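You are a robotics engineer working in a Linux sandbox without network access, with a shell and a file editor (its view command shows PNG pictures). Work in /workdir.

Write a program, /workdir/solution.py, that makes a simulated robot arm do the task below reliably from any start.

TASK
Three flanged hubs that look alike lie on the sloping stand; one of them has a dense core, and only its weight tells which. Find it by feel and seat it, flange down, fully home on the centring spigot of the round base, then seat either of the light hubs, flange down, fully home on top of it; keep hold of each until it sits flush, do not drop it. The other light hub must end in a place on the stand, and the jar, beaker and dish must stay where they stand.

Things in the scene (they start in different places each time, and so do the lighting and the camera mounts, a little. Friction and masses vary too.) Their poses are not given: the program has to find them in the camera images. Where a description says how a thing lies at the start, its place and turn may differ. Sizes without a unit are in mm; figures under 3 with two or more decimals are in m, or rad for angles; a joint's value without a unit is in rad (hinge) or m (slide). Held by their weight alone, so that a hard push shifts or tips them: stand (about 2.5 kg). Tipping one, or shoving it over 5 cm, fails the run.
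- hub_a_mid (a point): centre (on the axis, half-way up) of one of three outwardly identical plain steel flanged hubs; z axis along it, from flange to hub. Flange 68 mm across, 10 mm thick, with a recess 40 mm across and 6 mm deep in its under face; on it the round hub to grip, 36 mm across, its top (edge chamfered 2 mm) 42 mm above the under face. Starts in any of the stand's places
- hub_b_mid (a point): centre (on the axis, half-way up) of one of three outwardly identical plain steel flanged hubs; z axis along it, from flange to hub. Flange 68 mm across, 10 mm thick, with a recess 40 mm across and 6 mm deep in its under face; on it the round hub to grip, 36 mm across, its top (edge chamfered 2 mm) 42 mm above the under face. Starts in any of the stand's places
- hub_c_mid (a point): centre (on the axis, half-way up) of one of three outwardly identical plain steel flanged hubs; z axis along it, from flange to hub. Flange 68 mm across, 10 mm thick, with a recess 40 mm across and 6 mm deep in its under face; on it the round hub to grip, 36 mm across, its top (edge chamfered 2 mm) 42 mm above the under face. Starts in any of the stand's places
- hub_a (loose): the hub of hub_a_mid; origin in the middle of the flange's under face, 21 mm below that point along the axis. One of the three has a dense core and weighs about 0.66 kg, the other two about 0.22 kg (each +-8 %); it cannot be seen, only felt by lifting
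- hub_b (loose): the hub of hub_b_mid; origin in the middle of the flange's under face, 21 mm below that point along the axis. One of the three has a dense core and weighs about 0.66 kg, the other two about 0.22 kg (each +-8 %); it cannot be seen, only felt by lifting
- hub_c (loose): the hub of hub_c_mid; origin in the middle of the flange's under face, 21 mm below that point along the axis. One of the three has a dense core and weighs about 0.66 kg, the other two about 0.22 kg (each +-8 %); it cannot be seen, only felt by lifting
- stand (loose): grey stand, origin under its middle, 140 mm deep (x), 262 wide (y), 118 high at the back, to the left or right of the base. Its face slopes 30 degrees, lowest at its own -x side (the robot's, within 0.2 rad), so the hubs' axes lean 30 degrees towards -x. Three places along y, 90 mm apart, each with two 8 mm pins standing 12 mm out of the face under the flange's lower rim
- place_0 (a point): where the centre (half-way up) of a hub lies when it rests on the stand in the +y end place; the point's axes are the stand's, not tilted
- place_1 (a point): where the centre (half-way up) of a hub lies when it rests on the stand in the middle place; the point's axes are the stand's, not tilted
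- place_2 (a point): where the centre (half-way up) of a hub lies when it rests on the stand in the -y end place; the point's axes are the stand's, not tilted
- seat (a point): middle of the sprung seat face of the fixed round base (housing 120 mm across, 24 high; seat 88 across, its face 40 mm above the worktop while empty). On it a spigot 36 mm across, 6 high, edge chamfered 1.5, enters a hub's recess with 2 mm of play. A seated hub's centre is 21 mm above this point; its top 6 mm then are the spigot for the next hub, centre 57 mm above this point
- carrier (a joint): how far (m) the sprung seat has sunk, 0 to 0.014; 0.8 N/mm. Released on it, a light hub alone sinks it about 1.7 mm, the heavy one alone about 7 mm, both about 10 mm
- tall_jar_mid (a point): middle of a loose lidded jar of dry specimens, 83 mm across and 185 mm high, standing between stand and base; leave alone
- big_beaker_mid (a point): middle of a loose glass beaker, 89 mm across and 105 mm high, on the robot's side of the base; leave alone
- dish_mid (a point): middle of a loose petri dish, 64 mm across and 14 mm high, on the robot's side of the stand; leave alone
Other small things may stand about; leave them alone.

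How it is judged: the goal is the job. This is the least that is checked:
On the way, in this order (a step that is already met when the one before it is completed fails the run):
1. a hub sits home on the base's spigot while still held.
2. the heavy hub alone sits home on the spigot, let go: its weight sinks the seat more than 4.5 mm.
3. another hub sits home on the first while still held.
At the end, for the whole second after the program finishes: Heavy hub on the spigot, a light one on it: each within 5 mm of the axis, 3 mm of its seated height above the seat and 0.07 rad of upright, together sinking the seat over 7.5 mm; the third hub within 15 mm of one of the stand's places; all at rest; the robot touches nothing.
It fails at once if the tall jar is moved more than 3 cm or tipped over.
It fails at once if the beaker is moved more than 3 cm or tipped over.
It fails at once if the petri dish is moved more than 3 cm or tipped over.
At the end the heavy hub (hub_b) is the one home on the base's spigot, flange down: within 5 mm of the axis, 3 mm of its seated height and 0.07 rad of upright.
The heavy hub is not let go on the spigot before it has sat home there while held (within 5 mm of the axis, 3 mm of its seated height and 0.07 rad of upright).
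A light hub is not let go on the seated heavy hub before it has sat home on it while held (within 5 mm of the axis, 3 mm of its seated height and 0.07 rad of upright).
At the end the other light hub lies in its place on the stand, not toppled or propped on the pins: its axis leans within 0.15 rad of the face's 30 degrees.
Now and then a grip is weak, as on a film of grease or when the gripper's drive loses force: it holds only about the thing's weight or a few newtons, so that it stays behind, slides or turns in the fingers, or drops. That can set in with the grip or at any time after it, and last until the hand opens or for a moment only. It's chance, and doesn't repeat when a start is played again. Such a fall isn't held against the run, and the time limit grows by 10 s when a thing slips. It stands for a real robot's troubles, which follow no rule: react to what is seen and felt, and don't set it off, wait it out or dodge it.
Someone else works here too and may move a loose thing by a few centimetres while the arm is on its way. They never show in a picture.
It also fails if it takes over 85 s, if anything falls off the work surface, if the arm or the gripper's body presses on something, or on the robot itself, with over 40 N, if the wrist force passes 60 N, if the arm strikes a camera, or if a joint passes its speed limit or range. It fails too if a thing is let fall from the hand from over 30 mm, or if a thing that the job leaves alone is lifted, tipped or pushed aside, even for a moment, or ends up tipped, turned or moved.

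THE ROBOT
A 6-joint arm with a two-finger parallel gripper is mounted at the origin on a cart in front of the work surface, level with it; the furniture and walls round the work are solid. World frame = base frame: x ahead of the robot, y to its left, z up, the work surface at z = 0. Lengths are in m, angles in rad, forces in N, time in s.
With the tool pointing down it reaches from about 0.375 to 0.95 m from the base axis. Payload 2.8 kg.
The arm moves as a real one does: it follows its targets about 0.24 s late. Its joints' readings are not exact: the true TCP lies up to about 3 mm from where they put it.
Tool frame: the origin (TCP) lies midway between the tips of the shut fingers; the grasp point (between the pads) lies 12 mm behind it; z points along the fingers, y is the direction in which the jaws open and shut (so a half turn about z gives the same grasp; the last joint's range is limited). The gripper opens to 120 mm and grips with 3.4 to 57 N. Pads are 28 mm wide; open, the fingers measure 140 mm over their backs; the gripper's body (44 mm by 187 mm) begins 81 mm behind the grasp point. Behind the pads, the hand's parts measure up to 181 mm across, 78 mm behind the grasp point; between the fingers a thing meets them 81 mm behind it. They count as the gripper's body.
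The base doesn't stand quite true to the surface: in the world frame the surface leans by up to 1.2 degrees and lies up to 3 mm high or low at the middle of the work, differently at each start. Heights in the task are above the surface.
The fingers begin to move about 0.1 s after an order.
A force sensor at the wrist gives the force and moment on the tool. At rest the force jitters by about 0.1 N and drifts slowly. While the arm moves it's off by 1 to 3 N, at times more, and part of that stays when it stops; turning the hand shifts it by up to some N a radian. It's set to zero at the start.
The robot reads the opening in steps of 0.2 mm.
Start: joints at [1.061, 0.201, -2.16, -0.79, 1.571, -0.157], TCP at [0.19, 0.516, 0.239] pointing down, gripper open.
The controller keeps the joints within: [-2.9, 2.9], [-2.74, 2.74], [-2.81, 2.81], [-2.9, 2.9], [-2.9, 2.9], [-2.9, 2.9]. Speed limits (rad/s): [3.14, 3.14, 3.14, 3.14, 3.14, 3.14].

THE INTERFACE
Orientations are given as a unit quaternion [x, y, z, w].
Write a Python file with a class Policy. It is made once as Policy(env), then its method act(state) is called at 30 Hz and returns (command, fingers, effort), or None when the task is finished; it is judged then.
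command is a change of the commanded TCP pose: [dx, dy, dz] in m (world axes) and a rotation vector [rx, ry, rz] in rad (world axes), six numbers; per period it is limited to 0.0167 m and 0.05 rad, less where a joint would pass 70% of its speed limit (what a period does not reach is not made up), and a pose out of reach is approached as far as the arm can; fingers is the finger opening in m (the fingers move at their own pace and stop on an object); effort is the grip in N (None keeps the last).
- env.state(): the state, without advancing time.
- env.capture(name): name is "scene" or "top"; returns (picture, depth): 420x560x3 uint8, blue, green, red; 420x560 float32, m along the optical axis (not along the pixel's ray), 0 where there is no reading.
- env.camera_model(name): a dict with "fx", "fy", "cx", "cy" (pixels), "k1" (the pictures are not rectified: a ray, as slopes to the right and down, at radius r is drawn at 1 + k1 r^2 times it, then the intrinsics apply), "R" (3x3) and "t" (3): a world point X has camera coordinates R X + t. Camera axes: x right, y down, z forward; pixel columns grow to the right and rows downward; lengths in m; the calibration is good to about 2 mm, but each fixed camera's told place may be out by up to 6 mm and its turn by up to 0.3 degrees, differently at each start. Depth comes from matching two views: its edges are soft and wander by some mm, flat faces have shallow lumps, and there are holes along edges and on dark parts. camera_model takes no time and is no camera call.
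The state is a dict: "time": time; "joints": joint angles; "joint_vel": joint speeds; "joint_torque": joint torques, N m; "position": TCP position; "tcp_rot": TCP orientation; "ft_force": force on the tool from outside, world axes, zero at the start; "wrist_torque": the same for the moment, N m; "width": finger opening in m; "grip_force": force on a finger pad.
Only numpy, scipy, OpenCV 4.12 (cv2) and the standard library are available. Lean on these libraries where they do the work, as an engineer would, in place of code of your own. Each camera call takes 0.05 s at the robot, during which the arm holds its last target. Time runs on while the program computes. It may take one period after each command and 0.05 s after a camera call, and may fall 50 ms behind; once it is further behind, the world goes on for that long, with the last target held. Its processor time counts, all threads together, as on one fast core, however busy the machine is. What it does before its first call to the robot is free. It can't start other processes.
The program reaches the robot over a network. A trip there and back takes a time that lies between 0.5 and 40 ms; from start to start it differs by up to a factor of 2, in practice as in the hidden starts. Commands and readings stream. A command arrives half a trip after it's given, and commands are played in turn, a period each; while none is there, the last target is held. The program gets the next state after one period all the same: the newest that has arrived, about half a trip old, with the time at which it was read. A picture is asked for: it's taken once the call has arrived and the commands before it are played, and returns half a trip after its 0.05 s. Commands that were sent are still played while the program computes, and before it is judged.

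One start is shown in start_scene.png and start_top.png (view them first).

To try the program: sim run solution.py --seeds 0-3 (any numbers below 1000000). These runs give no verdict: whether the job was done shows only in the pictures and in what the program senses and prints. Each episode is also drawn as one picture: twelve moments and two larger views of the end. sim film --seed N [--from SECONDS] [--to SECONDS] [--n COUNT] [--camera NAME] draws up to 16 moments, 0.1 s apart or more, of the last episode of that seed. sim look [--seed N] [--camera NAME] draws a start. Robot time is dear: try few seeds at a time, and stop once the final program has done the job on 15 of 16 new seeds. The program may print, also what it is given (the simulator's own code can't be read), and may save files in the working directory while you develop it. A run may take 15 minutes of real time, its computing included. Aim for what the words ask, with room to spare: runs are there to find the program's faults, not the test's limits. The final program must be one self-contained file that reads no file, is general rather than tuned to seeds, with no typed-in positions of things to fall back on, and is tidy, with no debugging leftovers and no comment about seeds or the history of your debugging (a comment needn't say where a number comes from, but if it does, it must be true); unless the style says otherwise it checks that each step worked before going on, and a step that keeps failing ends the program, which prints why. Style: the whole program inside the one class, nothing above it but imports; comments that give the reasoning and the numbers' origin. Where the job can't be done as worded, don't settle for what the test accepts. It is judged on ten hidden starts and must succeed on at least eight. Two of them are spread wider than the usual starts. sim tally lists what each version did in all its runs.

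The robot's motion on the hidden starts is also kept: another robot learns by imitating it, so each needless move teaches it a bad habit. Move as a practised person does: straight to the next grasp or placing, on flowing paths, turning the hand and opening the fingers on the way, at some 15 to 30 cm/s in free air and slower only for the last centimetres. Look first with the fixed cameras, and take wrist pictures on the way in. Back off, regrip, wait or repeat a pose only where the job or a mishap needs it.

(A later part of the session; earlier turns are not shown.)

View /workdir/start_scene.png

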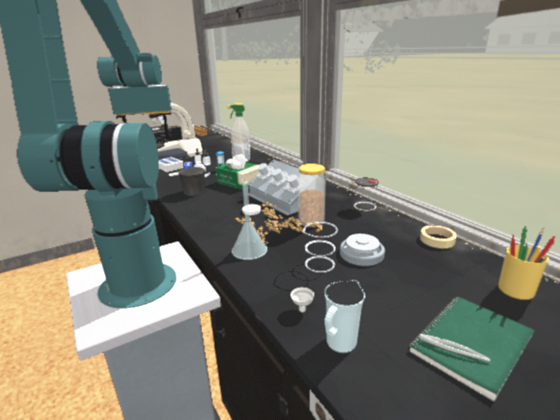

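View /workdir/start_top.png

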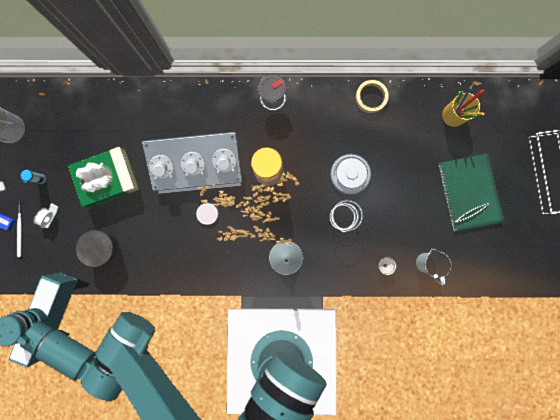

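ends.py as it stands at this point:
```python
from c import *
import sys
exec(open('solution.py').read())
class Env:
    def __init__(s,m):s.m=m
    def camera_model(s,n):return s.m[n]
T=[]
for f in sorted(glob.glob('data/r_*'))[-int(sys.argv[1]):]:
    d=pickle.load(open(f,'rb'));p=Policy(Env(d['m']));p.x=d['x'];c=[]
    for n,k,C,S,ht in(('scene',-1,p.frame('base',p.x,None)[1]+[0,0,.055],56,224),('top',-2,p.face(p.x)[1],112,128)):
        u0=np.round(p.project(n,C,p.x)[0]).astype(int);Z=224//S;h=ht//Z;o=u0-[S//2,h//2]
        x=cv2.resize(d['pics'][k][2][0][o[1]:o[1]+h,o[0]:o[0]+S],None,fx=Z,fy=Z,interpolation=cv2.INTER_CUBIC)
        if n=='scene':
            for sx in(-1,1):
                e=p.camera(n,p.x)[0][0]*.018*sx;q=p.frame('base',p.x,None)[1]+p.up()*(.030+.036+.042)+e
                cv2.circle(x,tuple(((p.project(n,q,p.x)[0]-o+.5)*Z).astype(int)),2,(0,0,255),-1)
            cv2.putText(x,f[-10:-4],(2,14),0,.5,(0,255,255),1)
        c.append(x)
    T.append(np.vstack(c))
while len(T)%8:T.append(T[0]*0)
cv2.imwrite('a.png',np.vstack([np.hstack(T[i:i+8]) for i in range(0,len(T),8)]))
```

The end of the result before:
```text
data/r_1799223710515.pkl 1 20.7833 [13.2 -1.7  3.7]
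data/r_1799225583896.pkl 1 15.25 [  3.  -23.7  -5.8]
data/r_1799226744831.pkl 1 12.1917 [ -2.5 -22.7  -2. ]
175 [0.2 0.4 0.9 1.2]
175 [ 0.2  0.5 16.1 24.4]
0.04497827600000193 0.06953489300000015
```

```bash
cd /workdir; (cat solution.py wrap.py; echo "MODES=['side']"; cat inj.py) > dev2.py;  sim run dev2.py --seeds 50-53 | grep -v "drawn\|glance\|at grasp"
(cat solution.py wrap.py; echo "MODES=['miss']"; cat inj.py) > dev2.py;  sim run dev2.py --seeds 57 | grep -v "drawn\|glance\|at grasp\|weighed"
(cat solution.py wrap.py; echo "MODES=['tilt']"; cat inj.py) > dev2.py;  sim run dev2.py --seeds 58-59 | grep -v "drawn\|glance\|at grasp\|weighed"; python3 ends.py 7
```

View /workdir/a.png

```text
seed 50: ran (26.93 s, 0.88 s of it while the program computed)
  peaks (forces smoothed over 0.04 s; joint_speed as a share of its limit): {'wrist_N': 8.41, 'joint_speed': 0.63}
  printed:
    MODE side
     3.53 weighed [ 0.4 -0.1 -1.6] 2.158
     6.95 weighed [ 0.3  0.2 -1.9] 2.158
    10.39 weighed [ 0.3  0.2 -6.4] 6.475
    15.21 pressed [ 0.3 -0.6 -6.7] 0.398 [-2.   1.7  6.5]
    20.05 weighed [-0.2  0.5 -2.3] 2.158
    The hub slipped out of the fingers.
    24.02 fits [(-8.44, 112), (-7.9, 110), (-7.75, 109)]
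    The hub lies at [302. 280.  38.] mm, tilted by 112 degrees.
    Stopped: there is no room for the hand at [0.3 0.3 0. ]
    /workdir/data/r_1799227104199.pkl
seed 51: ran (22.24 s, 0.57 s of it while the program computed)
  peaks (forces smoothed over 0.04 s; joint_speed as a share of its limit): {'wrist_N': 7.5, 'joint_speed': 0.4}
  printed:
    MODE side
     4.99 weighed [ 0.3 -0.  -6.9] 6.475
     9.52 pressed [ 0.6  1.1 -5. ] 1.450 [1.  0.4 6. ]
    14.12 weighed [-0.   0.  -2.7] 2.158
    The hub slipped out of the fingers.
    19.66 fits [(-8.83, 115), (-8.08, 116), (-7.8, 114)]
    The hub lies at [ 507. -146.   34.] mm, tilted by 115 degrees.
    Stopped: there is no room for the hand at [ 0.5 -0.1  0. ]
    /workdir/data/r_1799227022428.pkl
seed 52: ran (30.22 s, 0.63 s of it while the program computed)
  peaks (forces smoothed over 0.04 s; joint_speed as a share of its limit): {'wrist_N': 7.9, 'joint_speed': 0.53}
  printed:
    MODE side
     5.38 weighed [ 0.1 -0.  -2.8] 2.158
     8.76 weighed [-0.1  0.1 -2.6] 2.158
    12.20 weighed [-0.4 -0.3 -7.4] 6.475
    17.22 pressed [ 0.6 -0.1 -5.1] 1.886 [-1.2  0.4  6.4]
    21.43 weighed [-0.5  0.  -2.5] 2.158
    The hub slipped out of the fingers.
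    27.56 fits [(-9.21, 118), (-7.68, 21), (-7.54, 115)]
    The hub lies at [ 393. -200.   34.] mm, tilted by 119 degrees.
    Stopped: there is no room for the hand at [ 0.4 -0.2  0. ]
    /workdir/data/r_1799227085773.pkl
seed 53: ran (58.63 s, 1.24 s of it while the program computed)
  peaks (forces smoothed over 0.04 s; joint_speed as a share of its limit): {'wrist_N': 23.15, 'joint_speed': 0.64}
  printed:
    MODE side
     5.03 weighed [-0.3  0.2 -2.9] 2.158
     8.35 weighed [-0.2 -0.1 -2.8] 2.158
    11.72 weighed [-0.1  0.2 -6.3] 6.475
    16.79 pressed [-0.1  0.1 -7. ] -0.353 [-2.4 -1.4  6.2]
    21.27 weighed [-0.3  0.3 -2.1] 2.158
    The hub slipped out of the fingers.
    27.13 fits [(-9.05, 98), (-7.92, 127), (-7.82, 15)]
    The hub lies at [ 429. -127.   37.] mm, tilted by 100 degrees.
    40.04 fits [(-9.22, 13), (-7.91, 132), (-7.91, 130)]
    The hub lies at [ 415. -130.    9.] mm, tilted by 12 degrees.
    45.96 weighed [ 0.5 -0.8 -2.3] 2.158
    50.46 pressed [ 1.   1.3 -2.5] 1.772 [-1.9 -0.6  3.4]
    The hub's height (+2 mm) does not prove it home; feeling for the spigot.
    52.36 stops [ 0.   0.   0.  -0.1 -4.3 -2.1 -0.4 -7.3 -0.9]
    56.02 felt [ 1.2 -1.7 -3.4] 1.916 [-1.6 -2.1  4.3]
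    Done: both hubs are seated.
    /workdir/data/r_1799227170924.pkl
4 run
seed 57: ran (36.05 s, 0.1 s of it while the program computed)
  peaks (forces smoothed over 0.04 s; joint_speed as a share of its limit): {'wrist_N': 19.31, 'joint_speed': 0.29}
  printed:
    MODE miss
    miss 0.6193688827838162
    12.37 pressed [-0.2 -1.2 -2.8] 3.961 [-2.6  0.8  6.2]
    The hub's height (+4 mm) does not prove it home; feeling for the spigot.
    16.53 stops [ 0.   0.   0.   2.9 -1.8 -4.9 -1.9 -2.8 -2.9]
    17.90 felt [ 5.3  2.8 -8.6] -0.985 [-2.  -2.8  6.9]
    miss 4.13613095280673
    27.11 pressed [ 0.7 -0.9  3.4] 8.312 [-0.2  0.6  3.9]
    The hub's height (+8 mm) does not prove it home; feeling for the spigot.
    31.81 stops [ 0.   0.   0.  -4.   1.2 -2.   0.5  3.8 -1.9]
    33.51 felt [-6.  -0.3 -1.9] 2.935 [ 2.2 -0.1  3.9]
    Done: both hubs are seated.
    /workdir/data/r_1799227342829.pkl
1 run
seed 58: ran (61.92 s, 0.27 s of it while the program computed)
  peaks (forces smoothed over 0.04 s; joint_speed as a share of its limit): {'wrist_N': 12.84, 'joint_speed': 0.38}
  printed:
    MODE tilt
    10.11 pressed [0.4 0.5 1.7] 9.174 [-2.4 -1.7  6.8]
    The hub's height (+9 mm) does not prove it home; feeling for the spigot.
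    14.34 stops [0. 0. 0.]
    19.34 stops [ 0.   0.   0.   2.3  5.2 -1.4  2.8  3.8 -3.3]
    23.04 felt [ 3.4  0.1 -4.4] 2.205 [0.3 1.1 6.1]
    32.15 pressed [1.  0.7 0.4] 5.216 [-1.3 -0.5  3.9]
    The hub's height (+5 mm) does not prove it home; feeling for the spigot.
    37.88 stops [0. 0. 0.]
    57.42 stops [ 0.   0.   0.  -3.2  9.5 -4.   2.4 10.6 -5.2]
    59.28 felt [-2.7  1.8 -8.9] -4.191 [-1.4  1.9  3.8]
    Done: both hubs are seated.
    /workdir/data/r_1799227574882.pkl
seed 59: ran (42.56 s, 0.16 s of it while the program computed)
  peaks (forces smoothed over 0.04 s; joint_speed as a share of its limit): {'wrist_N': 12.44, 'joint_speed': 0.27}
  printed:
    MODE tilt
    13.22 pressed [0.7 0.2 5.2] 12.430 [-2.3 -1.   6.6]
    The hub's height (+12 mm) does not prove it home; feeling for the spigot.
    16.88 stops [0. 0. 0.]
    21.82 stops [ 0.   0.   0.   1.  -0.4 -3.4 -2.4 -3.4 -2.1]
    23.28 felt [ 1.  -0.  -3.5] 4.589 [-3.1 -4.1  7.3]
    31.81 pressed [1.4 0.7 1. ] 6.526 [-1.3 -1.   4.5]
    The hub's height (+7 mm) does not prove it home; feeling for the spigot.
    35.58 stops [ 0.   0.   0.   4.   8.2 -6.9  7.1  6.  -7.9]
    40.01 felt [ 2.4  8.4 -5.6] -0.306 [1.5 2.6 4. ]
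    Done: both hubs are seated.
    /workdir/data/r_1799227536817.pkl
2 run
```

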